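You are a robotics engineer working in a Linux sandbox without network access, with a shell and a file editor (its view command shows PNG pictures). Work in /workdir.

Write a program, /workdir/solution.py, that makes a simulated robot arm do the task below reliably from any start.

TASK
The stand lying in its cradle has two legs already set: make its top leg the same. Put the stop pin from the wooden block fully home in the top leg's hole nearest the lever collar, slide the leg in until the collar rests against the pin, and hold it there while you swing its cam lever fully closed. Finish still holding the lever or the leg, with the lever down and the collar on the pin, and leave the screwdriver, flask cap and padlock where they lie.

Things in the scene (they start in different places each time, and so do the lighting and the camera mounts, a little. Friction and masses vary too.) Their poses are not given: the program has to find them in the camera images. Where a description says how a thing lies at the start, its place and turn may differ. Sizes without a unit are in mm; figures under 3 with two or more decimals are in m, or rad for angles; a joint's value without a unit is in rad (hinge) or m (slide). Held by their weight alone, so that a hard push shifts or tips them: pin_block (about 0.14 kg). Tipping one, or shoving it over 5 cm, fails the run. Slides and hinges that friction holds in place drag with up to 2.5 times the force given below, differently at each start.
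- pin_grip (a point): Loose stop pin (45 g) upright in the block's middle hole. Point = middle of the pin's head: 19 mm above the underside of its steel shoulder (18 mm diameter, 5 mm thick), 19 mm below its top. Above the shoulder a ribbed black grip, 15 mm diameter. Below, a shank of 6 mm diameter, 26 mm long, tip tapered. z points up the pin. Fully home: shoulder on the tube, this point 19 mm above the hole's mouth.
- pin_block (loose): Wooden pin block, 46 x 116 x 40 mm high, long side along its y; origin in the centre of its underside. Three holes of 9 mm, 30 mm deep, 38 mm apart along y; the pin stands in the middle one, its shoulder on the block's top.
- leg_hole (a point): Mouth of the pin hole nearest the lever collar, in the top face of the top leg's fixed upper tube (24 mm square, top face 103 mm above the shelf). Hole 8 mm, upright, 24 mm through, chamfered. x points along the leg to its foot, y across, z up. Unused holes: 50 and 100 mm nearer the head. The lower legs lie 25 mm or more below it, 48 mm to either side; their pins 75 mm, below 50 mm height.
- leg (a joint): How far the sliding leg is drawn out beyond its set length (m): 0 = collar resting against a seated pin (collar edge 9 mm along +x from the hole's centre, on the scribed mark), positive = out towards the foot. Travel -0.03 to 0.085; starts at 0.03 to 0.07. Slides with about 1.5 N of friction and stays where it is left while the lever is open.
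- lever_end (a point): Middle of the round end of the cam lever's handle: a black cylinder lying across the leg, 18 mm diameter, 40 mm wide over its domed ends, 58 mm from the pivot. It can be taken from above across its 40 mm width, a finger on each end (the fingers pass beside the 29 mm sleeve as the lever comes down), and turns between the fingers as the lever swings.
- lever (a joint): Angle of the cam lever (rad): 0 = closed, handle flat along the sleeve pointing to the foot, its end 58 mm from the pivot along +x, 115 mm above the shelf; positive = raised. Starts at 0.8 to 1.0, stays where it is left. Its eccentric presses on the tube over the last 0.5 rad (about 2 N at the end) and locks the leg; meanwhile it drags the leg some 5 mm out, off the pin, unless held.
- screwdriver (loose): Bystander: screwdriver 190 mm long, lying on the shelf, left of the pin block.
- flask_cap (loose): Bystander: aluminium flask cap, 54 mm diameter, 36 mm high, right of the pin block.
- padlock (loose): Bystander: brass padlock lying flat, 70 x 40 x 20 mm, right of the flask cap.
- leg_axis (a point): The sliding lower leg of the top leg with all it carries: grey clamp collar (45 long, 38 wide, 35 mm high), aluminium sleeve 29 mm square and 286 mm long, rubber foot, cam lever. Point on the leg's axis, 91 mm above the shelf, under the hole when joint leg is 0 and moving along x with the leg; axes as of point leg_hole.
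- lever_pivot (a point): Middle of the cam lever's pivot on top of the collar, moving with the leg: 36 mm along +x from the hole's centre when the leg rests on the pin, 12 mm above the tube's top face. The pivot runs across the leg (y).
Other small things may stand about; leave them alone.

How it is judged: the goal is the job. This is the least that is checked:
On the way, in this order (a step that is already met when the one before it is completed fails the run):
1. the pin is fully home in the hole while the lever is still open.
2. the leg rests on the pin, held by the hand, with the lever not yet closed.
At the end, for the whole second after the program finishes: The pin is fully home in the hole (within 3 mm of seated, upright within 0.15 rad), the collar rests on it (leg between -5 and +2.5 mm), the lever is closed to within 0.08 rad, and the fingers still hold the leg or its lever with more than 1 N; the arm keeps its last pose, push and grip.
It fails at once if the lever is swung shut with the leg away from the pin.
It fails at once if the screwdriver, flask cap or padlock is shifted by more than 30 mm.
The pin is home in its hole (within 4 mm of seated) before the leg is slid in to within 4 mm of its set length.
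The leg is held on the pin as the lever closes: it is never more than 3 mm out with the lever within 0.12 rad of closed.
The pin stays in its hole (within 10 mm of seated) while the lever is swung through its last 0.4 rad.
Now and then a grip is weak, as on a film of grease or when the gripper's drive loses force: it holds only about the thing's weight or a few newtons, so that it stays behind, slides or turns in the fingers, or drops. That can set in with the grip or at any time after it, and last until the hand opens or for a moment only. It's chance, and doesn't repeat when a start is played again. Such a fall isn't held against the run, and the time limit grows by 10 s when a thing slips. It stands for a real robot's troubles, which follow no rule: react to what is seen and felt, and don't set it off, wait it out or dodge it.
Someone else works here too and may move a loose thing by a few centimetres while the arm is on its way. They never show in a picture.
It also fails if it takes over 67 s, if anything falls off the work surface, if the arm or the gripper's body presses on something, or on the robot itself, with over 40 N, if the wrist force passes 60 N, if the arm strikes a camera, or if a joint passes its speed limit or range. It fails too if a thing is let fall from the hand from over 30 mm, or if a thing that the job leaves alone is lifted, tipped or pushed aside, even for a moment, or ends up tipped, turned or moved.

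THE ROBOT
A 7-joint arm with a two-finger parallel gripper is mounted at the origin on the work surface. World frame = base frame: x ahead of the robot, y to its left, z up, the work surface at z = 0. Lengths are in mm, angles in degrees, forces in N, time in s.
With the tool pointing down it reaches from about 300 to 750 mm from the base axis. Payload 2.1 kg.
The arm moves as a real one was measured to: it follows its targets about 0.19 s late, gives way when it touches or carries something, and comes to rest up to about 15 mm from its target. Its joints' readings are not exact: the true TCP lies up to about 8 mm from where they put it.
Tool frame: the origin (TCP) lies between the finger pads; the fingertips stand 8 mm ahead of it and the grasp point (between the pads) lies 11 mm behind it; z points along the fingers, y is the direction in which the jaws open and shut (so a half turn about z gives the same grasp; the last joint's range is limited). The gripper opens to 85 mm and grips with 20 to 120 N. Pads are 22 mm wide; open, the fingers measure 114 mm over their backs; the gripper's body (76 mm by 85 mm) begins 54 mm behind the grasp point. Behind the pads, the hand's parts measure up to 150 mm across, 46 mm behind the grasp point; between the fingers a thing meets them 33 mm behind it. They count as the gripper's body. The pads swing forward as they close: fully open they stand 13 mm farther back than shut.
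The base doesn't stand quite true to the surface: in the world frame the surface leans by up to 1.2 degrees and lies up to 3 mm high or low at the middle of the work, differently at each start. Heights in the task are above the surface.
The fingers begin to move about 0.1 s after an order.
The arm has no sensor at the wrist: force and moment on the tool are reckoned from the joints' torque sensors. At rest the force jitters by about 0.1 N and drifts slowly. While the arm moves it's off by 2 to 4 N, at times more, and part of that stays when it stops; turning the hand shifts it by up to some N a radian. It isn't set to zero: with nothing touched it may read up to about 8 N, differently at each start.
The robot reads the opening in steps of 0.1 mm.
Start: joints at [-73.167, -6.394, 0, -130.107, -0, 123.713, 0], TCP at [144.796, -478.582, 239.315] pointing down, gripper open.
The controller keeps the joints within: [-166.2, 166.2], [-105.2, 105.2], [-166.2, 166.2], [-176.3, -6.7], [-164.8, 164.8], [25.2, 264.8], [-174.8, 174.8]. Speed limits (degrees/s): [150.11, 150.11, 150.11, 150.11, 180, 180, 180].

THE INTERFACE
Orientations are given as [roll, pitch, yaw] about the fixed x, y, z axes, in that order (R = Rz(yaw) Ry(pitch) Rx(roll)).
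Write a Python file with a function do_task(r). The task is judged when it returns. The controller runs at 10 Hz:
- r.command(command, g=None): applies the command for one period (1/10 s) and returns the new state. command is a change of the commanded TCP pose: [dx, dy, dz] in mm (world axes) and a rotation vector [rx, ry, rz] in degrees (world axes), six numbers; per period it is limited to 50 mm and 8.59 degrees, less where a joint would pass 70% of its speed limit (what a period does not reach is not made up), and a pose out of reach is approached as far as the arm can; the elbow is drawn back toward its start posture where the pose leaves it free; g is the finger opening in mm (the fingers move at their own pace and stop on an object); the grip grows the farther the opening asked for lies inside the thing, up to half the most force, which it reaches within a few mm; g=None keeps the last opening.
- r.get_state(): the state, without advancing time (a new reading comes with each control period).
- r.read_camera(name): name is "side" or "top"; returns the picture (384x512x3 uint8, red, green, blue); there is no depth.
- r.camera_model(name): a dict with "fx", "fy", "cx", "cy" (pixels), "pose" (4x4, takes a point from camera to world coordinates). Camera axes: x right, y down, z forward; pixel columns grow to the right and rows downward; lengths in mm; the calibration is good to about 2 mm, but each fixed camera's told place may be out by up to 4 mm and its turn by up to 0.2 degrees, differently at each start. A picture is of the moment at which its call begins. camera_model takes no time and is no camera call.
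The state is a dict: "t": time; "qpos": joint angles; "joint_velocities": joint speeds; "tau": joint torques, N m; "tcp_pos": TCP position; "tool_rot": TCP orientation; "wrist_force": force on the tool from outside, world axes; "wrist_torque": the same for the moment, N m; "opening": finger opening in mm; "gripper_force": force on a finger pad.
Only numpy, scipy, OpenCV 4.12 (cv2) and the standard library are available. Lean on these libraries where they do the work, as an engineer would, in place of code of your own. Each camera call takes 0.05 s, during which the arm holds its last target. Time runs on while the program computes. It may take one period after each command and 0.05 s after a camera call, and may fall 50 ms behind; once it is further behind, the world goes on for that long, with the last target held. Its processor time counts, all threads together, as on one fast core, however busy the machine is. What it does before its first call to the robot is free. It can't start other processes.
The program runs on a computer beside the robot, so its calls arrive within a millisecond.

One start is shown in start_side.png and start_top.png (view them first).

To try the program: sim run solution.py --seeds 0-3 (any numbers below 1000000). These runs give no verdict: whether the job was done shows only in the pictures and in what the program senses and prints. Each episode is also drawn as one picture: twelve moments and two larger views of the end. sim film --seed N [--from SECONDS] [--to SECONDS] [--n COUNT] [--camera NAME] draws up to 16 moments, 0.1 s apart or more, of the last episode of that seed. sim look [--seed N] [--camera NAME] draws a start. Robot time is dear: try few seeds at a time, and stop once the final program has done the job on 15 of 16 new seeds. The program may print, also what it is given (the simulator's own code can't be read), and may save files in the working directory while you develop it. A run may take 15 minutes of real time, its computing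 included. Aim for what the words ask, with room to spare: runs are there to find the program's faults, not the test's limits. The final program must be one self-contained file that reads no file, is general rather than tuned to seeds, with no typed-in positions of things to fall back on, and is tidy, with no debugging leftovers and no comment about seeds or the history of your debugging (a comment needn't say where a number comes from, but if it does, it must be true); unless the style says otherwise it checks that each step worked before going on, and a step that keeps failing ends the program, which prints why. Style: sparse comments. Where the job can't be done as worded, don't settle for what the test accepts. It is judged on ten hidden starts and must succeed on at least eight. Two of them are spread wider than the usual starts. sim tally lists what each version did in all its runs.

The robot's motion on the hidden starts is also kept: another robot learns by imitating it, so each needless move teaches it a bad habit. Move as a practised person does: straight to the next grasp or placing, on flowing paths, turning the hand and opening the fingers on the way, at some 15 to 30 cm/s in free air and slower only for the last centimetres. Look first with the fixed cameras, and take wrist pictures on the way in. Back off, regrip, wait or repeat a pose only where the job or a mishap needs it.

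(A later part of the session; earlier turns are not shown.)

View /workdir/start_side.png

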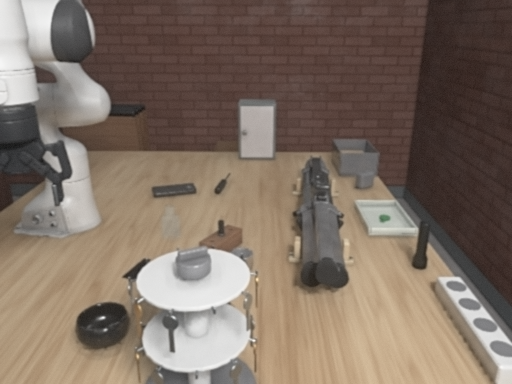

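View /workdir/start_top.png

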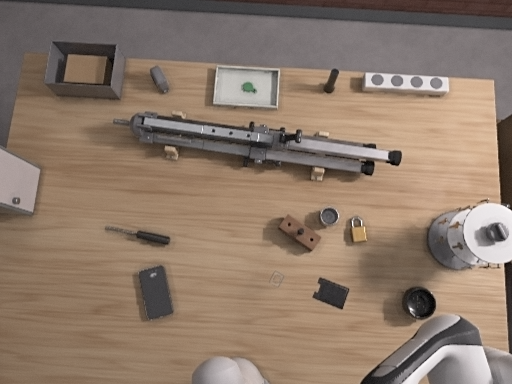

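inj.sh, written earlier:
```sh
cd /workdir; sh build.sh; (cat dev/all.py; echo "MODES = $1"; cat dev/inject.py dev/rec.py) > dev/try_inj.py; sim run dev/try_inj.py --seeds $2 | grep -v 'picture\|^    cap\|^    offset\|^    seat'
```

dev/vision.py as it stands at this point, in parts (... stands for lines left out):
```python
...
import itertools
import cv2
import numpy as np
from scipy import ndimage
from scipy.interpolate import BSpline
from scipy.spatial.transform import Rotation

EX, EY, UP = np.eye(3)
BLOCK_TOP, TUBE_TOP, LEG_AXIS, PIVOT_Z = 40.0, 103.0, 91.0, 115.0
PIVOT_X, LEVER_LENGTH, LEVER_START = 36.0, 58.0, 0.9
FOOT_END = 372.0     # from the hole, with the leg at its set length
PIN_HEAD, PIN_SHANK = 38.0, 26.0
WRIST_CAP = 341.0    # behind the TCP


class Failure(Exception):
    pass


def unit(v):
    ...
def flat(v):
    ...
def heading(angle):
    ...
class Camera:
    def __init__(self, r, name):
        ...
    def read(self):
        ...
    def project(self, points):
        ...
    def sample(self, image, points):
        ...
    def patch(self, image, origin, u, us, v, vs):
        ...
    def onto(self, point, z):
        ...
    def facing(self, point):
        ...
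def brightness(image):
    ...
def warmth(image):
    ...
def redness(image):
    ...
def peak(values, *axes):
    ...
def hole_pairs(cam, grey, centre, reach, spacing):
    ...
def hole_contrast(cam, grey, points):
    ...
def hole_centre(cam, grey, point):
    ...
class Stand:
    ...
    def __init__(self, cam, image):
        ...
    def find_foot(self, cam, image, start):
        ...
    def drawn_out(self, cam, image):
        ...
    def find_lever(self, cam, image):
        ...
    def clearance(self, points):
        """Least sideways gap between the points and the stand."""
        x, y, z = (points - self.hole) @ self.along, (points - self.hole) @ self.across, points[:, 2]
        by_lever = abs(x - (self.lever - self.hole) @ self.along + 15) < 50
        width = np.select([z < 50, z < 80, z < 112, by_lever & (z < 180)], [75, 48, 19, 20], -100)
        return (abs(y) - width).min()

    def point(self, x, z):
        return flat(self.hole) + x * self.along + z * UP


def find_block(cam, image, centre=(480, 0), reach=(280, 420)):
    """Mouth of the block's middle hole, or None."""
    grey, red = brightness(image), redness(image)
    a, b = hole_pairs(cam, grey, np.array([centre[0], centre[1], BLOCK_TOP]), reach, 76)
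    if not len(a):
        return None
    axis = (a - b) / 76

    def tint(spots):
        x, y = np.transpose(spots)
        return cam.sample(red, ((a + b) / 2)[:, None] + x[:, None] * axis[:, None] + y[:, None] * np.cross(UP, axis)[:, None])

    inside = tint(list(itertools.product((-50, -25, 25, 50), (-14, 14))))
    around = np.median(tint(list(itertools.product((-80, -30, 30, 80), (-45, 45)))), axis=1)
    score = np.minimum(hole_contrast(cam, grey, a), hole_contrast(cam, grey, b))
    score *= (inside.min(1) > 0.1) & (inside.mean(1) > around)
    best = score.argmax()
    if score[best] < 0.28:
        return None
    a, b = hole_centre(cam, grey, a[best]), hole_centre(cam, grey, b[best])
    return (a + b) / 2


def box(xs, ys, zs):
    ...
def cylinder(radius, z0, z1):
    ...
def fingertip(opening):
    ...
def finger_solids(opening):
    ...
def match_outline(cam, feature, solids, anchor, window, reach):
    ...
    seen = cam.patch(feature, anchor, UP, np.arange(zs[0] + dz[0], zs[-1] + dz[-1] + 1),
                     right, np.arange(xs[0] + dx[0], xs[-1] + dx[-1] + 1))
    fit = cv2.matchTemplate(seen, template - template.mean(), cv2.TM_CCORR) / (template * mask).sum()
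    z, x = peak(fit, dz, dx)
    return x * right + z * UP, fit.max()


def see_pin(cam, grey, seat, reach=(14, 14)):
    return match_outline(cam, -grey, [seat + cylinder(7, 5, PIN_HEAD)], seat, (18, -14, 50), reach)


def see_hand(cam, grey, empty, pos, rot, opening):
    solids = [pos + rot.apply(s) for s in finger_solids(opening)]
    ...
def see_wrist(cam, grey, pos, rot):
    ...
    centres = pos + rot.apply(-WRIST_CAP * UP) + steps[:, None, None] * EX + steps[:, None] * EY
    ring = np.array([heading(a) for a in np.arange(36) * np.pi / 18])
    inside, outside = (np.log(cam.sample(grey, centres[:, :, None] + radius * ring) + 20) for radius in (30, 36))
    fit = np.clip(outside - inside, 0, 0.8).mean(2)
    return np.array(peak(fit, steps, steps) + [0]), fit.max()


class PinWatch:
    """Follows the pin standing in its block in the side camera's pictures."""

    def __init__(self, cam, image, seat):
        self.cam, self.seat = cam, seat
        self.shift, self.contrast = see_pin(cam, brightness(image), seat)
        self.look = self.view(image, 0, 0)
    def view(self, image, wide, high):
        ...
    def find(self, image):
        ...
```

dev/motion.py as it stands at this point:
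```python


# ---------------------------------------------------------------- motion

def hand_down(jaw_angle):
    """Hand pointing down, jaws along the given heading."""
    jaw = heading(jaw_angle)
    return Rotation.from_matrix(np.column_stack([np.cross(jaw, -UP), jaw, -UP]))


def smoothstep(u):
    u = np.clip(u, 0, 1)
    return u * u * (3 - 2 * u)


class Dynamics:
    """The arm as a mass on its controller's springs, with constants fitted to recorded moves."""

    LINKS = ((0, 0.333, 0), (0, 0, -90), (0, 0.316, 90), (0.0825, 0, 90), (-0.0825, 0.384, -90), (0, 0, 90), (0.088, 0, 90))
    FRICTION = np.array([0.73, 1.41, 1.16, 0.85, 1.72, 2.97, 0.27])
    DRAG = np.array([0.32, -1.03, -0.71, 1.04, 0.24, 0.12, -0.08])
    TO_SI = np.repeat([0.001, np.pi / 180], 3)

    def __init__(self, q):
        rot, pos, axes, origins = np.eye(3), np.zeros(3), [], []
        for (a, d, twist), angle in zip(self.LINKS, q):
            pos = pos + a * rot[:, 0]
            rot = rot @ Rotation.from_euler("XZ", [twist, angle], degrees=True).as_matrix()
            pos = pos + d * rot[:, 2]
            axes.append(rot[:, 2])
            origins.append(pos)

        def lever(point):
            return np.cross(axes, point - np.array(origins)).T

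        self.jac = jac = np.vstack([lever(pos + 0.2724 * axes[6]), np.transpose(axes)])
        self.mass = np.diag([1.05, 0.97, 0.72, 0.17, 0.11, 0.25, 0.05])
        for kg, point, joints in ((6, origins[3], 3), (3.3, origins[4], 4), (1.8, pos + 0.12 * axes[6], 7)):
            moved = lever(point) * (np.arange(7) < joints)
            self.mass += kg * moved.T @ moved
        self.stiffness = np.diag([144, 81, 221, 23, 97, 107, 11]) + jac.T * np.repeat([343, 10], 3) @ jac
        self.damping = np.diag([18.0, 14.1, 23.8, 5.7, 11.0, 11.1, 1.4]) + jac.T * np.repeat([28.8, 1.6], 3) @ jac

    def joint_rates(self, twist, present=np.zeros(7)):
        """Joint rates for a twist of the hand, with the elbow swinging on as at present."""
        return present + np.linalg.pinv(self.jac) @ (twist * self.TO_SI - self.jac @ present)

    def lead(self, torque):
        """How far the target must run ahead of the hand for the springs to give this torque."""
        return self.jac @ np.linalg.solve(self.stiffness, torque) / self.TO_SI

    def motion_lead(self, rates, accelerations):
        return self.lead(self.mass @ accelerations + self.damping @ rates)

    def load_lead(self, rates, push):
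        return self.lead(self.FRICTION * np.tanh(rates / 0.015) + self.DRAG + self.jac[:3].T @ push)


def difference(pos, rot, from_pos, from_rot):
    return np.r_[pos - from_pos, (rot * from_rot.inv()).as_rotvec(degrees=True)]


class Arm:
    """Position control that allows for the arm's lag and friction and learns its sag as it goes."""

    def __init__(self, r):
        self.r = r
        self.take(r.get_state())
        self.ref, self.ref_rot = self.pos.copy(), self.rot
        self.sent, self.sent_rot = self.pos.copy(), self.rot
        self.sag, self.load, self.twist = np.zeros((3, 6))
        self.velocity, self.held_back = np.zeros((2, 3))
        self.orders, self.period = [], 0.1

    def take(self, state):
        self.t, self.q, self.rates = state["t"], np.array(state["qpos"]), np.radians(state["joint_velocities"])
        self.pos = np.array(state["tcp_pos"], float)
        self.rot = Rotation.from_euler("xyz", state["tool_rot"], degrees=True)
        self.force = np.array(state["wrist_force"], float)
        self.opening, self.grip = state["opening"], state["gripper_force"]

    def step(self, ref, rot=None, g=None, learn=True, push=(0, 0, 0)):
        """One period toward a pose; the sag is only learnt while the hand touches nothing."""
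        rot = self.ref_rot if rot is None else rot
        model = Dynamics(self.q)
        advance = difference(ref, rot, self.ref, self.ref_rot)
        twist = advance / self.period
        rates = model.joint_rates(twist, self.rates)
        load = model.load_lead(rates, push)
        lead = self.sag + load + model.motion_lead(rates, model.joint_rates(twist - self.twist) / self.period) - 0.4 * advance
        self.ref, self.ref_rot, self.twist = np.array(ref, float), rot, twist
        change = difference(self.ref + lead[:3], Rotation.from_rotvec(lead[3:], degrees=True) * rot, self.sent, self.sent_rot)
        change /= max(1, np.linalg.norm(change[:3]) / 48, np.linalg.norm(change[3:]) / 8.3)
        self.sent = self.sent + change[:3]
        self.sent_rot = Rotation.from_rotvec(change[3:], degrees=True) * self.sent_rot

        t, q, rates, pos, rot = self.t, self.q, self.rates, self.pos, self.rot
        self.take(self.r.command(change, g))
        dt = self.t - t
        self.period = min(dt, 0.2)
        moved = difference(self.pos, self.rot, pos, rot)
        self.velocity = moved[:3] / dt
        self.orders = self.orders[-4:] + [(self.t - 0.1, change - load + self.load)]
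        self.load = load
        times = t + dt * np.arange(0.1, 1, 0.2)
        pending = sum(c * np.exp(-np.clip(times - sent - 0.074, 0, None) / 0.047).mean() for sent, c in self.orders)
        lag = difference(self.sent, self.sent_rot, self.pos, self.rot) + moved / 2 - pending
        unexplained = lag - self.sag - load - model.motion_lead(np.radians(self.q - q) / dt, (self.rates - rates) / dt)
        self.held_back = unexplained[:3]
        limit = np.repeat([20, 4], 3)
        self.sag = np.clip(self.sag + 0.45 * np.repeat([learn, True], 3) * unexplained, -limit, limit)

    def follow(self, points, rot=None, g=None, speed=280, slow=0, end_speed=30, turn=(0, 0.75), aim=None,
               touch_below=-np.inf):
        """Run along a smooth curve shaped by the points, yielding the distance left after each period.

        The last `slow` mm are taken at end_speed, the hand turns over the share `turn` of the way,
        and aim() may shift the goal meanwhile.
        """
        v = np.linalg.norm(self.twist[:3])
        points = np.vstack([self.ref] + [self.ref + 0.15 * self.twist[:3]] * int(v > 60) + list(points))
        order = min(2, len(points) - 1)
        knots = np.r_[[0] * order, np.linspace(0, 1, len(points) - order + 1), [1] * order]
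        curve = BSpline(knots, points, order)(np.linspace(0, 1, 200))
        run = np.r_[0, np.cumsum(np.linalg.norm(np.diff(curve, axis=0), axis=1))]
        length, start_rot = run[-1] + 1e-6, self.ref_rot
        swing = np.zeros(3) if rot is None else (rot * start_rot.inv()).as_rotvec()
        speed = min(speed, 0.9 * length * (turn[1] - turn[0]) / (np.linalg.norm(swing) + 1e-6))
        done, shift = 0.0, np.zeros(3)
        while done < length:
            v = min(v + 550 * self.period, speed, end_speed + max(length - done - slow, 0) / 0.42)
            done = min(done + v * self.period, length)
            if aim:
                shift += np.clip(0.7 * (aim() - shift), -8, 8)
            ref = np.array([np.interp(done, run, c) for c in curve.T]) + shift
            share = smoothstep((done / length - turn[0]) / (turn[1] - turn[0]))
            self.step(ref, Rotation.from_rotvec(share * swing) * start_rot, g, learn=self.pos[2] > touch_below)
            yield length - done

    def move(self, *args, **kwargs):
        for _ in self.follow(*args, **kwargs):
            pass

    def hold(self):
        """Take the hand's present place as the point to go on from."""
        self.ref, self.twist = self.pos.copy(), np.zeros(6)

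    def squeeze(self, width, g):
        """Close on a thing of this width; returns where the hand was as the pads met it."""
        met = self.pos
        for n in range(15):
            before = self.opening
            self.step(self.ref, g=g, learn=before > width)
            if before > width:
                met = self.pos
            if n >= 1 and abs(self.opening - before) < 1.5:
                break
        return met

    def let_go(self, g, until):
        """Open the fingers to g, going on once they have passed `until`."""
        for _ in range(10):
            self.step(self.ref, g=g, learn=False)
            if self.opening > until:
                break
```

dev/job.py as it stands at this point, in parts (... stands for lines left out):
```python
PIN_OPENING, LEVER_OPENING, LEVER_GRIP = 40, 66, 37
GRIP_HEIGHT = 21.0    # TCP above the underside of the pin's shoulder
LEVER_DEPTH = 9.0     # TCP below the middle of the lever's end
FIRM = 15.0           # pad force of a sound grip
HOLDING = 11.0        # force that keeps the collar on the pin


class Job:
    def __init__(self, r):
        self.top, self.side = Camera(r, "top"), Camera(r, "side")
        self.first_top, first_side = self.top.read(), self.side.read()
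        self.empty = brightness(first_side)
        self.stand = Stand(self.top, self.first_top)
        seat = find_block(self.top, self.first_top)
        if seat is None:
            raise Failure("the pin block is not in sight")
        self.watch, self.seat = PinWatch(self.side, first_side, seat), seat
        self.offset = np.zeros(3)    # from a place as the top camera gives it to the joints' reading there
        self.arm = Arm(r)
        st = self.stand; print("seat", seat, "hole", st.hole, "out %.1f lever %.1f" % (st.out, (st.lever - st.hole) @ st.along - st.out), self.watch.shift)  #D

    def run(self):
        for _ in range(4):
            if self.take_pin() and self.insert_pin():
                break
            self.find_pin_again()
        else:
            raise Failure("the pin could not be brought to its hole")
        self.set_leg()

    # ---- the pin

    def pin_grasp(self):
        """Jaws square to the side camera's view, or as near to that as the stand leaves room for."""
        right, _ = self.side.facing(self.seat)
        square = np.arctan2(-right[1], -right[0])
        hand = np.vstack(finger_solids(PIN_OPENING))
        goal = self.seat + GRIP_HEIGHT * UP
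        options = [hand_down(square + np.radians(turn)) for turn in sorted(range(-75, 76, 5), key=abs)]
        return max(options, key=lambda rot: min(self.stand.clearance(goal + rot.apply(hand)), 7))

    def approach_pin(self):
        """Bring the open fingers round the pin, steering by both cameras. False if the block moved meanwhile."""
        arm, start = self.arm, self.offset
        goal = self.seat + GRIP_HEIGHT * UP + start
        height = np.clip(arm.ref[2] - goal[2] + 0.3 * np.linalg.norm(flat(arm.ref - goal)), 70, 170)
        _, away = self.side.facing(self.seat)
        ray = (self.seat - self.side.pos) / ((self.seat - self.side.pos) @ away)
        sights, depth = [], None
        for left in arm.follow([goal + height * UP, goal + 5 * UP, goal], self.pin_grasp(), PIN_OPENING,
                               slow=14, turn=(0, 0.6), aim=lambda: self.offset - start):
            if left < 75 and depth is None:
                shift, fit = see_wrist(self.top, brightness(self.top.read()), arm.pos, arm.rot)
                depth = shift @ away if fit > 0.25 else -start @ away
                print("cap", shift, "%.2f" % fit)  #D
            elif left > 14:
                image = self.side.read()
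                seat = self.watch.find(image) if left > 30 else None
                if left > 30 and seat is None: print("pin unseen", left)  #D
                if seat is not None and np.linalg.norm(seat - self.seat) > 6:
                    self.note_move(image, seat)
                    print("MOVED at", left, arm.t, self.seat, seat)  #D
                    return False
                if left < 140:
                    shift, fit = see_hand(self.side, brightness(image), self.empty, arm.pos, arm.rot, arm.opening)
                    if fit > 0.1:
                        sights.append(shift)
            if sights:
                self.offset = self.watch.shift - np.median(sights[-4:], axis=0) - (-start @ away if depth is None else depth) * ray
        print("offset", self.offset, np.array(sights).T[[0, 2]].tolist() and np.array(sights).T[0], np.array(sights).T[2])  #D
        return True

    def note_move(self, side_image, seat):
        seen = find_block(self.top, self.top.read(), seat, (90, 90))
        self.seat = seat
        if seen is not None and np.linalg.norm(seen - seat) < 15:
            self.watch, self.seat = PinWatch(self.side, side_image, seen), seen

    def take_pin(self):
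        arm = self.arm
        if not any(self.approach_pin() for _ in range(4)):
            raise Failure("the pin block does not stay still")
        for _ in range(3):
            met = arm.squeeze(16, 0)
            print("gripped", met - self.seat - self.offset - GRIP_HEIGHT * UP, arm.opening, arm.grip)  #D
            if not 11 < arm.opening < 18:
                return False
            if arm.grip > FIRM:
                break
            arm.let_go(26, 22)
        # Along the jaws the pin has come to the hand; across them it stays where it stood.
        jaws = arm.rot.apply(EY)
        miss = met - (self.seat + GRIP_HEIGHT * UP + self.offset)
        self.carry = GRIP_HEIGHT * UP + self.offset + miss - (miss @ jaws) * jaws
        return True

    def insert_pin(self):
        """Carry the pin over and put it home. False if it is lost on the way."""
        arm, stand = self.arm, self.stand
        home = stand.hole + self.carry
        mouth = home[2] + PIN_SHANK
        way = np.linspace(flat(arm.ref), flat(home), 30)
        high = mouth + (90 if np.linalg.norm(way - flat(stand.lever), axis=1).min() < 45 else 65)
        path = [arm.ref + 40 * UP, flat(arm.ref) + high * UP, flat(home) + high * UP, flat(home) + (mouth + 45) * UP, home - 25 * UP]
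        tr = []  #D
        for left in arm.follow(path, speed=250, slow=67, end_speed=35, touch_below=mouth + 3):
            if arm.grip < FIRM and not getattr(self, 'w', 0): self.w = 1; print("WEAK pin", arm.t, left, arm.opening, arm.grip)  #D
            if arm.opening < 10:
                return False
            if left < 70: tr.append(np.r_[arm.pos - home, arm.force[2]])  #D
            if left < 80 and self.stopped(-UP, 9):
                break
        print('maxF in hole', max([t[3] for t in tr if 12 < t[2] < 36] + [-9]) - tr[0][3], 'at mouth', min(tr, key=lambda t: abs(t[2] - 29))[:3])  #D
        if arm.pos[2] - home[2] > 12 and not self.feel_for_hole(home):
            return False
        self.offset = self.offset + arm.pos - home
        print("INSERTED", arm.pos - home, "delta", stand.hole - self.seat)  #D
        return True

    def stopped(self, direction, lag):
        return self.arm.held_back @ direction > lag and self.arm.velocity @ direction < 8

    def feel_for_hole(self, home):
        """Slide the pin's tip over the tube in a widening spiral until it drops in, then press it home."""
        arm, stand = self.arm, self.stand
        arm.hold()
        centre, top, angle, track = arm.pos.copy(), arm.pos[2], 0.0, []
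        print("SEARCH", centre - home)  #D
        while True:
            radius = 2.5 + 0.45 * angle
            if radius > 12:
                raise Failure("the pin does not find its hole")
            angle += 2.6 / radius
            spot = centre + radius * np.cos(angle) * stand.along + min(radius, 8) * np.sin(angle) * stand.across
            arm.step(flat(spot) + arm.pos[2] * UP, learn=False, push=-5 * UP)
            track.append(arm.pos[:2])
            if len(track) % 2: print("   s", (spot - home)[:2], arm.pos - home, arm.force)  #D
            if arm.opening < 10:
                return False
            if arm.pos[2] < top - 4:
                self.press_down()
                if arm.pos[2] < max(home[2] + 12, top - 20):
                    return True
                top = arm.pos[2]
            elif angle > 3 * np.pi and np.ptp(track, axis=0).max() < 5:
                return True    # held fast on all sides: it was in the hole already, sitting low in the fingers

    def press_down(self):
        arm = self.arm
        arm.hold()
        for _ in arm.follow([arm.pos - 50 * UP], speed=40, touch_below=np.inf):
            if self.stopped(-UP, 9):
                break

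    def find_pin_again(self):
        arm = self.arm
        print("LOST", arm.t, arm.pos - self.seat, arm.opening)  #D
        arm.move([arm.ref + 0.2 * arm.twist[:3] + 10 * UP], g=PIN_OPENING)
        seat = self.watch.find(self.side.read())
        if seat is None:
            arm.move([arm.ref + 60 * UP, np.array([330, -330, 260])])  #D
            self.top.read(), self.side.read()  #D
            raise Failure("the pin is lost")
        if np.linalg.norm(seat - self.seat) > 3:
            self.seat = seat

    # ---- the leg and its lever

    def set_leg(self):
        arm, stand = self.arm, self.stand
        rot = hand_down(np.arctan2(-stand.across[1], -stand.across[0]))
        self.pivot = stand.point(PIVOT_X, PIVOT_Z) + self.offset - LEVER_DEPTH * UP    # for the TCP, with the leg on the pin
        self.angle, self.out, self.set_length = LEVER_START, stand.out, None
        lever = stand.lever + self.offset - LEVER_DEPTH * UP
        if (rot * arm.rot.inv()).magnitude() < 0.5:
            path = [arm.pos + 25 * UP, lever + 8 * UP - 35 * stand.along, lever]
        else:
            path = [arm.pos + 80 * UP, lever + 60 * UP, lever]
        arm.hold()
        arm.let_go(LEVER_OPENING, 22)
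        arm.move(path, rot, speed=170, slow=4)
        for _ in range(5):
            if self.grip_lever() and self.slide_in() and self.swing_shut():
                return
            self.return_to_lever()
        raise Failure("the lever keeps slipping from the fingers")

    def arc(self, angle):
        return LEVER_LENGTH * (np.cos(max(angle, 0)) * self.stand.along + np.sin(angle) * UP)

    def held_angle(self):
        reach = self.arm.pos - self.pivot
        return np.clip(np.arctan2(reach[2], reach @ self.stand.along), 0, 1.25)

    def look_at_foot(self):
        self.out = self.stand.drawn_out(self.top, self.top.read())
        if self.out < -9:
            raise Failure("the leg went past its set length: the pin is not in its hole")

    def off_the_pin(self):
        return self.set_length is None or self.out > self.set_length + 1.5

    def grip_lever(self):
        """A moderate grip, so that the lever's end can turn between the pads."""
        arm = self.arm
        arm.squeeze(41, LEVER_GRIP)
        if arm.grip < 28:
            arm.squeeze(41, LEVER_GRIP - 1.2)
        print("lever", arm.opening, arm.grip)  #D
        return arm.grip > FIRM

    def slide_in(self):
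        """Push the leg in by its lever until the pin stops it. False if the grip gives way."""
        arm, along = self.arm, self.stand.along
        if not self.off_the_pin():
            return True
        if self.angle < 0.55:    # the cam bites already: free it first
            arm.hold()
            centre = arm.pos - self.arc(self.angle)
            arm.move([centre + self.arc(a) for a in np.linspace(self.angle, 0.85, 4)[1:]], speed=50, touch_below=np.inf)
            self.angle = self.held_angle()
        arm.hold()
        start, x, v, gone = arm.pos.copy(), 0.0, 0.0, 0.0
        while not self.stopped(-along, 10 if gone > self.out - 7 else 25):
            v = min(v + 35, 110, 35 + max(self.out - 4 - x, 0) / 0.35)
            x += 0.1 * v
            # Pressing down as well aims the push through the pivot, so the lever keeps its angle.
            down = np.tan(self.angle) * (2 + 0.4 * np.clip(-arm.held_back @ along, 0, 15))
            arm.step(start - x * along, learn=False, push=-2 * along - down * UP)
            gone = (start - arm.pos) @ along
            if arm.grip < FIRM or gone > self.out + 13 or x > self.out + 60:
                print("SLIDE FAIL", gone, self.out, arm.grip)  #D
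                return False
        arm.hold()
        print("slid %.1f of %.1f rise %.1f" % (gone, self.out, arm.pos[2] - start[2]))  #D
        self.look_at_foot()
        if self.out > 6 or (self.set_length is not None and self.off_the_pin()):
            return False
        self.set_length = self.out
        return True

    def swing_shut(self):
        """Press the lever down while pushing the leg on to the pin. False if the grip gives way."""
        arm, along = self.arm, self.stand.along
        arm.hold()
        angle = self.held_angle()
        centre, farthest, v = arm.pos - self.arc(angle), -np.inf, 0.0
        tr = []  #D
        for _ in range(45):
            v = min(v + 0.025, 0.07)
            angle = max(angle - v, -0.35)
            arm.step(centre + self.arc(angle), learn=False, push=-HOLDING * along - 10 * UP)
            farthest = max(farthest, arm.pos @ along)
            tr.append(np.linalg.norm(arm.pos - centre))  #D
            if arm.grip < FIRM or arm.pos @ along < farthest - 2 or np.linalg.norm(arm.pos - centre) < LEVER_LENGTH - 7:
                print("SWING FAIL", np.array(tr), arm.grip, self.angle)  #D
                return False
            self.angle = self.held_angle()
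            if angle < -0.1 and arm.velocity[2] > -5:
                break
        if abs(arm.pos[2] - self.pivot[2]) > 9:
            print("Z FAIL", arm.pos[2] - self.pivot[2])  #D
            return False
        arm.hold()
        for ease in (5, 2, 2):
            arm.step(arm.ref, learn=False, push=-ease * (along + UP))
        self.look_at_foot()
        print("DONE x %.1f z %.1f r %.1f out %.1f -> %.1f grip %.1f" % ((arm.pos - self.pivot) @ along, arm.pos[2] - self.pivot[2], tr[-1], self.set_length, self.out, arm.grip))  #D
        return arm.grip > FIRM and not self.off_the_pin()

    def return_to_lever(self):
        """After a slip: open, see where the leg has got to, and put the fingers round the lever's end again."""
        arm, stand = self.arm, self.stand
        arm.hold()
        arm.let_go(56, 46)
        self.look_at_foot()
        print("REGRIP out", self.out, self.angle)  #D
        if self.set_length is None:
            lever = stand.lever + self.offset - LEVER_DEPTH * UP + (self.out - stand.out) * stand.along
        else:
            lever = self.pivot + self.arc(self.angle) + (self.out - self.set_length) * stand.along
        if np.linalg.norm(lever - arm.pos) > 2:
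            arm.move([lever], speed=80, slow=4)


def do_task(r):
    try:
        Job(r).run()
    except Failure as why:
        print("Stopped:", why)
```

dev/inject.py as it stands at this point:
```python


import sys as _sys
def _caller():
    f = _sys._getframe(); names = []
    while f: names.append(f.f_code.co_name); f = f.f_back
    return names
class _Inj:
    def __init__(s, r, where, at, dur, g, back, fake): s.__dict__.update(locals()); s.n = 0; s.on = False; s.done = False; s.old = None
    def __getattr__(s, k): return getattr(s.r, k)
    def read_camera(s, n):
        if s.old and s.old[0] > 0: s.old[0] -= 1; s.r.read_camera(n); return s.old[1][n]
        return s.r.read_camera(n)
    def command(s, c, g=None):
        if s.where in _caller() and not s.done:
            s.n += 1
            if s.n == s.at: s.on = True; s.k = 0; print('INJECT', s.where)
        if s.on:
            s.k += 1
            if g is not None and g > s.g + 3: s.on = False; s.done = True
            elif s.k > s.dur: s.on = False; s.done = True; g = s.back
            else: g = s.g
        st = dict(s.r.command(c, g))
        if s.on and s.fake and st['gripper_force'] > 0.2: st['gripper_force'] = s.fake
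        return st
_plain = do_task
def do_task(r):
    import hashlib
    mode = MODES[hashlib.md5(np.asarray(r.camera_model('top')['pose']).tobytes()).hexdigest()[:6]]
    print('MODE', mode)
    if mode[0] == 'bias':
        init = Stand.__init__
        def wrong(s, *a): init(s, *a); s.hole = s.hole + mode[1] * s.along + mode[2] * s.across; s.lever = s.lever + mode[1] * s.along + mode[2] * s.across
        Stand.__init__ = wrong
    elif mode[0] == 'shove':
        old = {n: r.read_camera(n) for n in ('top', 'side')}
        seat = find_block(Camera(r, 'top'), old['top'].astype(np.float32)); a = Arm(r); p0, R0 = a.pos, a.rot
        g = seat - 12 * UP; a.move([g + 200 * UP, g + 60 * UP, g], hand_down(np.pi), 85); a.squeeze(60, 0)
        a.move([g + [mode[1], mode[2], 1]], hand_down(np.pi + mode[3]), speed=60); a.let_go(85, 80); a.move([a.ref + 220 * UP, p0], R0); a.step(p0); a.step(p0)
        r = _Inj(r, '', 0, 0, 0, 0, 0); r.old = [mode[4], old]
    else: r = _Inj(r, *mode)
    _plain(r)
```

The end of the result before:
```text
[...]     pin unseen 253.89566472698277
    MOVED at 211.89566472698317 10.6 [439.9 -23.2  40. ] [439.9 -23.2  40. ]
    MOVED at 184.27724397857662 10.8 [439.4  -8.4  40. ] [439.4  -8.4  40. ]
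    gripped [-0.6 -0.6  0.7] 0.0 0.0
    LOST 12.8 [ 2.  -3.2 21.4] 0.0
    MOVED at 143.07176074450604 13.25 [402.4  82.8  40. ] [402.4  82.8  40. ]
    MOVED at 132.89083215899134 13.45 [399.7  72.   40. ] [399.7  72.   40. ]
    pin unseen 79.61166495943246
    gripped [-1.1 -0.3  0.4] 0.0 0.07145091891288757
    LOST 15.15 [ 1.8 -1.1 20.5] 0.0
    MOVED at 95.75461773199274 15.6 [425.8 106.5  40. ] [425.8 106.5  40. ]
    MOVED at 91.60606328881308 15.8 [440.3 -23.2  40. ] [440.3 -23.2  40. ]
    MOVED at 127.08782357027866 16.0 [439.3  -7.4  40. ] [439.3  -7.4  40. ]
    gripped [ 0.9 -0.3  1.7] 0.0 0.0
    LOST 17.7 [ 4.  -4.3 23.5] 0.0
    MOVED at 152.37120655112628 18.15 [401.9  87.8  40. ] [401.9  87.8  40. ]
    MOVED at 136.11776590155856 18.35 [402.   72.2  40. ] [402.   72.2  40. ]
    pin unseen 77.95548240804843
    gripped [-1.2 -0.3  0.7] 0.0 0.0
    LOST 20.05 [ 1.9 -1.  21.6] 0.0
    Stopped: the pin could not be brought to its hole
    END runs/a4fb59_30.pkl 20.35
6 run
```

```bash
cd /workdir/dev; python3 - <<'E'
s=open('vision.py').read()
s=s.replace('''"""Mouth of the block's middle hole, or None."""''','''"""Mouth of the block's middle hole and the block's long axis, or None."""''').replace("    return (a + b) / 2\n","    return (a + b) / 2, unit(a - b)\n")
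s=s.replace("def find_block(cam, image, centre=(480, 0), reach=(280, 420)):","def find_block(cam, image):").replace("np.array([centre[0], centre[1], BLOCK_TOP]), reach, 76","np.array([480, 0, BLOCK_TOP]), (280, 420), 76")
s=s.replace("width = np.select([z < 50, z < 80, z < 112, by_lever & (z < 180)], [75, 48, 19, 20], -100)","width = np.select([z < 80, z < 112, by_lever & (z < 180)], [48, 19, 20], -100)")
s=s[:s.index("class PinWatch")]+'''def find_lying_pin(cam, image, before, block):
    """A pin that was not on the table before: middle of its shoulder's underside and the way its head points."""
    origin, xs, ys = np.array([530, 0, PIN_LYING]), np.arange(-250, 250, 1.5), np.arange(-330, 380, 1.5)
    now, then = (cam.patch(i, origin, EX, xs, EY, ys) for i in (image, before))
    darker = np.clip(1 - (brightness(now) + 10) / (brightness(then) + 10), 0, 0.6)
    greyer = np.clip(1 - warmth(now) / np.maximum(warmth(then), 0.2), 0, 1) * (warmth(then) > 0.2)
    allowed = block_gap(cam.onto(origin + xs[:, None, None] * EX + ys[:, None] * EY, BLOCK_TOP), *block) > 0
    steps = np.arange(-45, 45.1, 1.5)
    best = (0.0, None, None)
    for angle in np.radians(np.arange(0, 360, 6)):
        axis = heading(angle)
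        u, v = (steps[:, None] * d[0] + steps * d[1] for d in (axis, np.cross(UP, axis)))
        grip, shank = (u > 5) & (u < PIN_HEAD) & (abs(v) < 7), (u < 5) & (u > -24) & (abs(v) < np.where(u > 0, 9, 3))
        fit = 0
        for seen, shape in ((darker, grip), (0.6 * greyer, grip | shank)):
            shape = shape.astype(np.float32)
            fit = fit + cv2.filter2D(seen, -1, shape - cv2.GaussianBlur(shape, (0, 0), 4)) / grip.sum()
        fit *= allowed
        if fit.max() > best[0]:
            x, y = peak(fit, xs, ys)
            best = fit.max(), origin + x * EX + y * EY, axis
    print("lying", best)  #D
    return best[1:] if best[0] > 0.2 else None


def block_gap(points, seat, axis):
    """Level distance of points from the block; negative over it."""
    return np.maximum(abs((points - seat) @ axis) - 58, abs((points - seat) @ np.cross(UP, axis)) - 23)


def clutter_gap(cam, image):
    """A function that gives the level distance from points to the nearest thing that is not bare table."""
    origin, steps = np.array([500, 0, 10]), np.arange(-450, 450, 2.0)
    plane = cv2.GaussianBlur(cam.patch(image, origin, EX, steps, EY, steps), (0, 0), 1)
    warm = warmth(plane)
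    yellow = warm - 2 * redness(plane)
    bare = (warm > 0.55 * np.median(warm)) & (yellow < np.median(yellow) + 0.08)
    gap = 2 * ndimage.distance_transform_edt(bare)
    return lambda points: ndimage.map_coordinates(gap, ((points - origin)[:, :2].T - steps[0]) / 2, order=1)
'''
s=s.replace("WRIST_CAP = ","PIN_LYING = 8.5      # height of the pin's axis when it lies on the table\nWRIST_CAP = ")
s=s.replace("def see_pin(cam, grey, seat, reach=(14, 14)):","def see_pin(cam, grey, seat):").replace("(18, -14, 50), reach)","(18, -14, 50), (14, 14))")
open('vision.py','w').write(s)

s=open('motion.py').read()
s=s.replace("np.repeat([learn, True], 3)","np.r_[learn * np.ones(3), 1, 1, 1]").replace("the sag is only learnt while the hand touches nothing.","learn says whether, or along which world axes, the hand is free of contact.")
s=s.replace("touch_below=-np.inf","free=lambda: True").replace("learn=self.pos[2] > touch_below","learn=free()")
s=s.replace("and aim() may shift the goal meanwhile.","aim() may shift the goal meanwhile, and free() says whether the hand is clear of contact.")
s=s.replace('''class Arm:''','''def joint_travel(q, poses):
    """Roughly the most that any joint turns on the way through the poses; infinite if one nears its limit."""
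    start = q
    for (pos, rot), (to_pos, to_rot) in zip(poses, poses[1:]):
        for _ in range(10):
            q = q + np.degrees(Dynamics(q).joint_rates(difference(to_pos, to_rot, pos, rot) / 10))
            if (q < Dynamics.LOWEST + 8).any() or (q > Dynamics.HIGHEST - 8).any():
                return np.inf
    return abs(q - start).max()


class Arm:''')
s=s.replace("    TO_SI = ","    LOWEST = np.array([-166, -105, -166, -176, -164, 26, -174])\n    HIGHEST = np.array([166, 105, 166, -25, 164, 264, 174])\n    TO_SI = ")
s=s.replace('''def hand_down(jaw_angle):
    """Hand pointing down, jaws along the given heading."""
    jaw = heading(jaw_angle)
    return Rotation.from_matrix(np.column_stack([np.cross(jaw, -UP), jaw, -UP]))
''','''def hand(jaws, fingers=-UP):
    """Orientation with the jaws opening along one direction and the fingers pointing along another."""
    return Rotation.from_matrix(np.column_stack([np.cross(jaws, fingers), jaws, fingers]))


def turned(degrees):
    return Rotation.from_rotvec(degrees * UP, degrees=True)
''')
s=s.replace('''    def squeeze(''','''    def stopped(self, direction, lag):
        return self.held_back @ direction > lag and self.velocity @ direction < 8

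    def press_down(self, depth, lag=9):
        """Go down until something stops the hand."""
        self.hold()
        for _ in self.follow([self.pos - depth * UP], speed=35, free=lambda: False):
            if self.stopped(-UP, lag):
                break
        self.hold()

    def squeeze(''')
open('motion.py','w').write(s)

s=open('job.py').read()
b=s.index("    # ---- the leg and its lever")
tail=s[b:].replace("self.stopped(","arm.stopped(").replace("touch_below=np.inf","free=lambda: False")
tail=tail.replace("        rot = hand_down(np.arctan2(-stand.across[1], -stand.across[0]))\n","")
a=tail.index("        if (rot * arm.rot.inv())");c=tail.index("        for _ in range(5):")
tail=tail[:a]+'''        rot = self.easiest([hand(stand.across), hand(-stand.across)], lever)
        arm.hold()
        arm.let_go(LEVER_OPENING, 22)
        if (rot * arm.rot.inv()).magnitude() < 0.5:
            arm.move([arm.ref + 25 * UP, lever + 8 * UP - 35 * stand.along, lever], rot, speed=170, slow=4)
        else:
            arm.move([arm.ref + 130 * UP, lever + 90 * UP, lever], rot, speed=200, slow=4, turn=(0.15, 0.8))
'''+tail[c:]
head=s[:s.index("class Job:")]
head=head.replace("FIRM = ","LEAN = np.radians(40)    # of the hand from upright, for taking a lying pin\nFIRM = ")
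s=head+'''class Job:
    def __init__(self, r):
        self.top, self.side = Camera(r, "top"), Camera(r, "side")
        self.first_top, self.empty = self.top.read(), brightness(self.side.read())
        self.stand = Stand(self.top, self.first_top)
        block = find_block(self.top, self.first_top)
        if block is None:
            raise Failure("the pin block is not in sight")
        self.note_block(block, self.empty)
        self.offset = np.zeros(3)    # from a place as the top camera gives it to the joints' reading there
        self.arm = Arm(r)
        self.lookout = self.arm.pos + 0.25 * flat(self.seat - self.arm.pos), self.arm.rot
        st = self.stand; print("seat", self.seat, "hole", st.hole, "out %.1f lever %.1f" % (st.out, (st.lever - st.hole) @ st.along - st.out), self.side_shift)  #D

    def run(self):
        hold = self.take_pin()
        for _ in range(4):
            if hold and self.insert_pin(*hold):
                return self.set_leg()
            hold = self.recover_pin()
        raise Failure("the pin could not be brought to its hole")

    def easiest(self, rotations, place):
        """Of several orientations for the hand at a place, the one that the joints reach most easily."""
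        arm = self.arm
        travel = [joint_travel(arm.q, [(arm.pos, arm.rot), (place, rot)]) for rot in rotations]
        if min(travel) == np.inf:
            raise Failure("the arm cannot turn the hand as needed")
        return rotations[np.argmin(travel)]

    # ---- taking the pin from its block

    def note_block(self, block, side_grey):
        self.seat, self.block_axis = block
        self.side_shift, self.pin_contrast = see_pin(self.side, side_grey, self.seat)

    def pin_in_place(self, side_grey, within):
        shift, contrast = see_pin(self.side, side_grey, self.seat)
        print("pin check", shift - self.side_shift, contrast / self.pin_contrast) if contrast < 0.7 * self.pin_contrast or np.linalg.norm(shift - self.side_shift) > 2 else 0  #D
        return contrast > 0.5 * self.pin_contrast and np.linalg.norm(shift - self.side_shift) < within

    def find_moved_block(self):
        """Look again from above, drawing the arm aside only as far as it hides the block."""
        arm = self.arm
        way = arm.follow([arm.ref + 60 * UP, self.lookout[0]])
        while (block := find_block(self.top, self.top.read())) is None:
            if next(way, None) is None:
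                raise Failure("the pin block is not in sight")
        self.note_block(block, brightness(self.side.read()))
        print("MOVED", arm.t, self.seat, self.side_shift, self.pin_contrast)  #D

    def pin_grasp(self):
        """Jaws square to the side camera's view, or as near to that as the stand leaves room for."""
        right, _ = self.side.facing(self.seat)
        fingers, goal = np.vstack(finger_solids(PIN_OPENING)), self.seat + GRIP_HEIGHT * UP
        options = [turned(a) * hand(-right) for a in sorted(range(-75, 76, 5), key=abs)]
        return max(options, key=lambda rot: min(self.stand.clearance(goal + rot.apply(fingers)), 7))

    def approach_pin(self):
        """Bring the open fingers round the pin, steering by both cameras. False if the block moved meanwhile."""
        arm, start = self.arm, self.offset
        goal = self.seat + GRIP_HEIGHT * UP + start
        height = np.clip(arm.ref[2] - goal[2] + 0.3 * np.linalg.norm(flat(arm.ref - goal)), 70, 170)
        _, away = self.side.facing(self.seat)
        ray = (self.seat - self.side.pos) / ((self.seat - self.side.pos) @ away)
        sights, depth, wrist_seen = [], -start @ away, False
        for left in arm.follow([goal + height * UP, goal + 5 * UP, goal], self.pin_grasp(), PIN_OPENING,
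                               slow=14, turn=(0, 0.6), aim=lambda: self.offset - start):
            if left < 75 and not wrist_seen:
                shift, fit = see_wrist(self.top, brightness(self.top.read()), arm.pos, arm.rot)
                depth, wrist_seen = (shift @ away if fit > 0.4 else depth), True
                print("cap", shift, "%.2f" % fit)  #D
            elif left > 14:
                grey = brightness(self.side.read())
                if arm.pos[2] > goal[2] + 38 and not self.pin_in_place(grey, 4):
                    self.find_moved_block()
                    return False
                if left < 140:
                    shift, fit = see_hand(self.side, grey, self.empty, arm.pos, arm.rot, arm.opening)
                    if fit > 0.1:
                        sights.append(shift)
            if sights:
                self.offset = self.side_shift - np.median(sights[-4:], axis=0) - depth * ray
        print("offset", self.offset, np.array(sights).T[0], np.array(sights).T[2])  #D
        return True

    def grip_pin(self):
        """Where the hand was as the pads met the pin, or None if they hold nothing."""
        arm = self.arm
        for attempt in range(3):
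            met = arm.squeeze(16, 0)
            print("gripped", arm.opening, arm.grip)  #D
            if not 11 < arm.opening < 19:
                return None
            if arm.grip > FIRM or attempt == 2:
                return met
            arm.let_go(26, 22)

    def pin_in_hand(self, shoulder, met):
        """The shoulder's place in the tool frame: centred by the jaws, otherwise where the pin stood."""
        return self.arm.rot.inv().apply(shoulder - met) * [1, 0, 1]

    def take_pin(self):
        """Returns the shoulder's place in the hand and the hand's orientation for putting the pin in, or None."""
        if not any(self.approach_pin() for _ in range(4)):
            raise Failure("the pin block does not stay still")
        met = self.grip_pin()
        return None if met is None else (self.pin_in_hand(self.seat + self.offset, met), self.arm.ref_rot)

    # ---- putting it in the hole

    def insert_pin(self, shoulder, rot):
        """Carry the pin over and put it home. False if it is lost on the way."""
        arm, stand = self.arm, self.stand
        home = stand.hole + self.offset - rot.apply(shoulder)
        upright = rot.apply(UP)[2] < -0.99
        way = np.linspace(flat(arm.ref), flat(home), 30)
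        direct = upright and np.linalg.norm(way - flat(stand.lever), axis=1).min() > 45
        high = (home[2] + PIN_SHANK + (65 if direct else 95)) * UP
        if not self.lower_pin([arm.ref + 40 * UP, flat(arm.ref) + high, flat(home) + high], home, rot):
            return False
        if upright and arm.pos[2] - home[2] < 12:
            print("INSERTED", arm.pos - home, "delta", stand.hole - self.seat)  #D
            self.offset = self.offset + arm.pos - home
            return True
        for _ in range(4):
            if arm.pos[2] - home[2] > 18 and not self.feel_for_hole():
                break
            play = self.side_play()
            print("play", play, arm.pos - home)  #D
            if arm.opening < 10:
                return False
            if max(play) < 4.5:
                return True
            if min(play) < 0.5 * max(play):    # free on one side only: the pin has gone down beside the tube
                home = flat(arm.pos) + home[2] * UP - np.sign(play[0] - play[1]) * 15 * stand.across
                if not self.lower_pin([arm.ref + 75 * UP], home, rot):
                    return False
            elif not self.feel_for_hole():
                break
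        if arm.opening < 10:
            return False
        raise Failure("the pin does not find its hole")

    def lower_pin(self, path, home, rot):
        """Along the path and then straight down until something stops the pin. False if it slips out."""
        arm, mouth = self.arm, home[2] + PIN_SHANK

        def free():
            return arm.pos[2] > mouth + (3 if np.linalg.norm(arm.velocity) > 15 else 30)

        tr = []  #D
        for left in arm.follow(path + [home + (PIN_SHANK + 45) * UP, home - 25 * UP], rot, speed=250, slow=67,
                               end_speed=35, turn=(0.2, 0.7), free=free):
            if arm.grip < FIRM and not getattr(self, 'w', 0): self.w = 1; print("WEAK pin", arm.t, left, arm.opening, arm.grip)  #D
            if arm.opening < 10:
                return False
            if left < 70: tr.append(np.r_[arm.pos - home, arm.force[2]])  #D
            if left < 80 and arm.stopped(-UP, 9):
                break
        print('maxF in hole %.1f' % (max([t[3] for t in tr if 12 < t[2] < 36] + [-9]) - tr[0][3]), 'at mouth', min(tr, key=lambda t: abs(t[2] - 29))[:3])  #D
        arm.hold()
        return True

    def feel_for_hole(self):
        """Slide the pin's tip over the tube in a widening spiral until it drops, then press it down."""
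        arm, stand = self.arm, self.stand
        centre, sag, angle, radius = arm.pos.copy(), arm.sag.copy(), 0.0, 2.0
        print("SEARCH")  #D
        while arm.pos[2] > centre[2] - 2.5:
            if radius > 12 or arm.opening < 10:
                return False
            angle += 2.4 / radius
            radius = 2 + 0.5 * angle
            spot = centre + radius * np.cos(angle) * stand.along + min(radius, 9) * np.sin(angle) * stand.across
            arm.step(flat(spot) + arm.pos[2] * UP, learn=(0.6, 0.6, 0), push=-4.5 * UP)
            if int(arm.t * 10) % 3 == 0: print("   s", (spot - centre)[:2], arm.pos - centre, arm.force)  #D
        arm.sag = sag
        arm.press_down(50)
        return True

    def side_play(self):
        """How far the pin gives to either side of the leg. In its hole it hardly does."""
        arm, centre, play = self.arm, self.arm.pos.copy(), []
        for side in (self.stand.across, -self.stand.across):
            for reach in (3, 6, 9, 11, 11):
                arm.step(centre + reach * side, learn=False, push=-2 * UP)
            play.append((arm.pos - centre) @ side)
            arm.step(centre + 4 * side, learn=False)
        for _ in range(2):
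            arm.step(centre, learn=False, push=-4 * UP)
        arm.hold()
        return play

    # ---- after losing it

    def recover_pin(self):
        """Find the pin and take it again; returns what take_pin does."""
        arm = self.arm
        print("LOST", arm.t, arm.pos - self.seat, arm.opening)  #D
        clear = max(self.seat[2] + self.offset[2] + 85 - arm.ref[2], 5)
        arm.move([arm.ref + 0.2 * arm.twist[:3] + clear * UP], g=PIN_OPENING)
        if self.pin_in_place(brightness(self.side.read()), 4):
            return self.take_pin()
        for _ in range(3):
            arm.move([flat(arm.ref) + 260 * UP, self.lookout[0]], self.lookout[1], PIN_OPENING, turn=(0.2, 1))
            image, side_grey = self.top.read(), brightness(self.side.read())
            block = find_block(self.top, image) or (self.seat, self.block_axis)
            if see_pin(self.side, side_grey, block[0])[1] > 0.6 * self.pin_contrast:
                self.note_block(block, side_grey)
                return self.take_pin()
            self.seat, self.block_axis = block
            lying = find_lying_pin(self.top, image, self.first_top, block)
            if lying is None:
                raise Failure("the pin fell and is not to be seen on the open table")
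            if hold := self.take_lying_pin(*lying):
                return hold
        raise Failure("the fallen pin could not be picked up")

    def room(self, shoulder, axis, lean, gap):
        """A grasp on a lying pin with the hand leaning toward its head, and the least gap round that hand."""
        fingers = -np.cos(lean) * UP - np.sin(lean) * axis
        rot = hand(np.cross(UP, axis), fingers)
        tcp = flat(shoulder) + 19 * axis + (11 * np.sin(lean) + 1) * UP - fingertip(PIN_OPENING) * fingers
        points = tcp + rot.apply(np.vstack(finger_solids(PIN_OPENING) + [cylinder(43, -70, -130), cylinder(55, -180, -260)]))
        low = points[points[:, 2] < 48]
        return tcp, rot, min(self.stand.clearance(points), gap(low).min(), block_gap(low, self.seat, self.block_axis).min())

    def grasp_on_table(self, tcp, rot):
        """Come down along the fingers until they touch the table, and close. Returns the table's height and the grasp."""
        arm, tcp = self.arm, tcp + self.offset
        above = tcp + 12 * UP
        arm.move([above - 150 * rot.apply(UP) + 60 * UP, above - 30 * rot.apply(UP), above], rot, PIN_OPENING, slow=10, turn=(0, 0.7))
        arm.step(above)
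        arm.press_down(35, lag=6)
        table = (arm.pos + arm.rot.apply(box((-11, 11), [0], [fingertip(arm.opening)])))[:, 2].min()
        print("table", table, arm.pos - tcp)  #D
        arm.ref = arm.ref + 2.5 * UP
        return table, self.grip_pin()

    def take_lying_pin(self, shoulder, axis):
        """Take the pin with a leaning hand, which can then hold it upright. Without room for that, lay it out better."""
        arm, stand, gap = self.arm, self.stand, clutter_gap(self.top, self.first_top)
        tcp, rot, room = self.room(shoulder, axis, LEAN, gap)
        print("room", room)  #D
        if room < 4:
            return self.lay_out(shoulder, axis, gap)
        rot = self.easiest([rot, rot * turned(180)], tcp)
        table, met = self.grasp_on_table(tcp, rot)
        if met is None:
            return None
        held = self.pin_in_hand(flat(shoulder + self.offset) + (table + PIN_LYING) * UP, met)
        pin_axis = unit(arm.rot.inv().apply(axis - 0.045 * UP) * [1, 0, 1])    # it lay on its wider shoulder, head low
        # At the hole the hand leans toward the stand's head or toward the robot, away from the lever.
        to_robot = -np.sign(stand.hole @ stand.across) * stand.across
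        leans = [-np.cos(a) * stand.along + np.sin(a) * to_robot for a in np.radians([0, 30, 60, 90])]
        upright = [Rotation.align_vectors([UP, lean], [pin_axis, -unit(UP - pin_axis[2] * pin_axis)])[0] for lean in leans]
        return held, self.easiest(upright, stand.hole + 60 * UP)

    def lay_out(self, shoulder, axis, gap):
        """Move the lying pin to the nearest spot and heading that leave room for a leaning hand."""
        arm = self.arm
        tcp, rot, room = self.room(shoulder, axis, 0, gap)
        print("upright room", room)  #D
        if room < 2:
            raise Failure("the pin fell where the fingers cannot reach it")
        shifts = sorted(box(range(-100, 101, 25), range(-150, 151, 25), [0]), key=np.linalg.norm)
        for shift, turn in itertools.product(shifts, (0, 45, -45, 90, -90, 135, -135)):
            spot, way = shoulder + shift, turned(turn).apply(axis)
            if (way @ unit(flat(spot)) < 0.4 and min(self.room(spot, way, lean, gap)[2] for lean in (0, LEAN)) > 15
                    and min(gap(spot[None] - 25 * way), block_gap(spot - 25 * way, self.seat, self.block_axis)) > 15):
                break
        else:
            raise Failure("there is no room on the table to lay the fallen pin out")
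        print("lay", shift, turn)  #D
        rot = min([rot, rot * turned(180)], key=lambda r: joint_travel(arm.q, [(arm.pos, arm.rot), (tcp, r), (tcp + shift, turned(turn) * r)]))
        if self.grasp_on_table(tcp, rot)[1] is None:
            return None
        down = arm.pos + self.room(spot, way, 0, gap)[0] - tcp
        arm.move([arm.ref + 90 * UP, down + 90 * UP, down + 8 * UP], turned(turn) * rot, speed=200, slow=8, turn=(0.25, 0.75))
        arm.press_down(25, lag=6)
        arm.let_go(PIN_OPENING, 25)
        return None

'''+tail
open('job.py','w').write(s)
s=open('inject.py').read()
s=s.replace("astype(np.float32)); a","astype(np.float32))[0]; a").replace("hand_down(np.pi)","hand(-EX)").replace("hand_down(np.pi + mode[3])","hand(heading(np.pi + mode[3]))")
open('inject.py','w').write(s)
E
cd ..; sh inj.sh "{'a5224a':('bias',3,5),'74bdaa':('insert_pin',8,4,19,0,0),'4d8662':('insert_pin',7,4,19,0,0),'27fbff':('slide_in',4,99,39.6,37,37),'ec56e2':('swing_shut',10,99,39.6,37,37),'a4fb59':('shove',-20,25,0.25,13)}" 12-14,16-18
```

```text
seed 12: ran (25.6 s, 0.05 s of it while the program computed)
  peaks (forces smoothed over 0.04 s; joint_speed as a share of its limit): {'wrist_N': 20.54, 'joint_speed': 0.39}
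  printed:
    MODE ('bias', 3, 5)
    gripped 13.104 58.427504897117615
    maxF in hole 14.0 at mouth [ 0.9 -0.1 29.2]
    SEARCH
       s [1.3 3.2] [3.  0.2 0.5] [-0.6  1.6  5.2]
       s [-4.4  0.2] [1.9 1.7 0.4] [1.6 1.3 6.7]
       s [-0.3 -5.2] [ 0.8 -0.2  0.5] [1.8 4.6 5.5]
       s [ 5.6 -1.8] [ 1.1 -2.   0.6] [-0.8  3.7  5.4]
       s [4.1 5. ] [ 1.6 -1.   0.5] [-0.2  1.   5.6]
       s [-2.7  6.4] [2.  3.2 0.5] [2.2 0.9 5.7]
       s [-7.4  1.2] [-2.   4.2  0.4] [3.6 3.9 6.9]
       s [-5.7 -5.6] [-3.8  1.6 -0. ] [3.4 5.1 7. ]
       s [ 0.8 -8.4] [-5.  -6.1  0.5] [0.1 5.4 4.7]
       s [ 7.1 -5.2] [ 0.4 -7.3  0.7] [-1.9  1.7  4.4]
       s [8.9 1.6] [ 6.1 -4.3  0.2] [ 2.3  2.3 -0.8]
    play [np.float64(12.46695594688972), np.float64(-4.869031300896234)] [15.7 -0.5 -2.1]
    maxF in hole 12.8 at mouth [ 2.  -0.2 29.6]
    SEARCH
       s [2.8 1.2] [ 0.1 -0.5  0.4] [1.5 3.3 1.8]
       s [-3.3  2.4] [-2.7  3.9  0.3] [2.1 2.3 2.8]
       s [-2.6 -4.2] [-5.2  0.3 -0. ] [0.2 3.1 2.7]
       s [ 4.2 -3.8] [-1.4 -3.2  0.5] [-1.3  6.   2.3]
       s [5.5 3. ] [ 3.7 -1.3  0.5] [-1.6  1.9 -1.5]
       s [-0.3  6.8] [3.6 3.8 0.3] [ 2.1 -0.1  4.9]
       s [-6.5  3.4] [-1.5  4.8  0.3] [2.8 3.7 2.8]
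       s [-7.  -3.6] [-5.9  2.6 -0.2] [2.3 4.9 3. ]
    play [np.float64(2.3220567802730545), np.float64(1.6189320237545657)] [-6.3  1.6  4.1]
    lever 37.744 36.86926603317261
    slid 44.6 of 47.0 rise -0.6
    DONE x 57.6 z 4.5 r 55.3 out -2.4 -> -2.4 grip 37.5
    END runs/a5224a_35.pkl 24.25
seed 13: ran (10.85 s, 1.05 s of it while the program computed)
  peaks (forces smoothed over 0.04 s; joint_speed as a share of its limit): {'wrist_N': 2.38, 'joint_speed': 0.33}
  printed:
    MODE ('insert_pin', 8, 4, 19, 0, 0)
    gripped 13.104 58.41106653213501
    WEAK pin 4.1 419.037375126749 14.671999999999999 7.926832437515259
    INJECT insert_pin
    LOST 5.2 [117.5  36.9 173.1] 5.712
    pin check [  9.9   0.8 -13.9] 0.16268012
    lying (np.float64(0.11782400424663837), array([535. ,   7.1,   8.5]), array([ 1. , -0.1,  0. ]))
    Stopped: the pin fell and is not to be seen on the open table
    END runs/74bdaa_31.pkl 8.45
seed 14: ran (11.38 s, 1.08 s of it while the program computed)
  peaks (forces smoothed over 0.04 s; joint_speed as a share of its limit): {'wrist_N': 3.44, 'joint_speed': 0.42}
  printed:
    MODE ('insert_pin', 7, 4, 19, 0, 0)
    gripped 13.216000000000001 58.39434206485748
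    INJECT insert_pin
    WEAK pin 5.3 251.09445891114711 18.928 0.0
    LOST 5.7 [ 88.  -61.  169.2] 5.712
    pin check [-11.8   0.1  -8.5] 0.03965575
    lying (np.float64(0.18670075579387388), array([571.6, 166.6,   8.5]), array([-0.6, -0.8,  0. ]))
    Stopped: the pin fell and is not to be seen on the open table
    END runs/4d8662_32.pkl 8.95
seed 16: ran (15.91 s, 0.06 s of it while the program computed)
  peaks (forces smoothed over 0.04 s; joint_speed as a share of its limit): {'wrist_N': 17.81, 'joint_speed': 0.38}
  printed:
    MODE ('slide_in', 4, 99, 39.6, 37, 37)
    gripped 13.328 58.38277459144592
    maxF in hole 3.3 at mouth [ 0.8  0.2 28.7]
    INSERTED [1.5 0.5 0.9] delta [138.8  17.5  63. ]
    lever 37.744 36.97574559599161
    INJECT slide_in
    SLIDE FAIL 72.91692428102893 55.56514021754265 37
    REGRIP out -1.6276356577873798 0.9
    lever 37.744 37.08052944391966
    slid 1.9 of -1.6 rise 0.4
    DONE x 57.0 z 3.4 r 55.5 out -1.9 -> -1.8 grip 37.8
    END runs/27fbff_33.pkl 14.5583
seed 17: ran (14.8 s)
  peaks (forces smoothed over 0.04 s; joint_speed as a share of its limit): {'wrist_N': 18.77, 'joint_speed': 0.36}
  printed:
    MODE ('swing_shut', 10, 99, 39.6, 37, 37)
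    gripped 13.216000000000001 58.4450501203537
    maxF in hole 0.7 at mouth [-0.4 -0.7 29.8]
    INSERTED [ 1.  -1.1 -0.2] delta [  93.1 -118.4   63. ]
    lever 37.744 37.16375816613436
    slid 40.2 of 39.0 rise -0.4
    INJECT swing_shut
    SWING FAIL [57.9 57.8 57.8 57.5 57.1 56.8 56.5 56.2 55.9 55.7 52.1] 37 0.273509003603399
    REGRIP out -0.4316031336784363 0.273509003603399
    lever 37.744 34.48077628389001
    DONE x 58.7 z 6.3 r 56.0 out -1.3 -> -0.4 grip 35.0
    END runs/ec56e2_34.pkl 13.45
seed 18: ran (23.0 s, 0.05 s of it while the program computed)
  peaks (forces smoothed over 0.04 s; joint_speed as a share of its limit): {'wrist_N': 18.52, 'joint_speed': 0.4}
  printed:
    MODE ('shove', -20, 25, 0.25, 13)
    pin check [-13.8  -0.8   7.9] 0.58480364
    MOVED 10.3 [394.8  89.4  40. ] [-1.  -0.1  0.1] 39.07821
    gripped 13.216000000000001 58.38001191616058
    WEAK pin 14.9 56.860911828377425 14.447999999999999 14.53024685382843
    maxF in hole 2.4 at mouth [ 0.6 -0.3 29.5]
    INSERTED [ 1.8 -0.2  2.1] delta [161.3 -62.3  63. ]
    lever 37.744 38.277649730443954
    slid 72.1 of 69.4 rise 1.4
    DONE x 56.1 z 0.1 r 55.7 out -1.7 -> -1.6 grip 39.2
    END runs/a4fb59_36.pkl 21.65
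6 run
```

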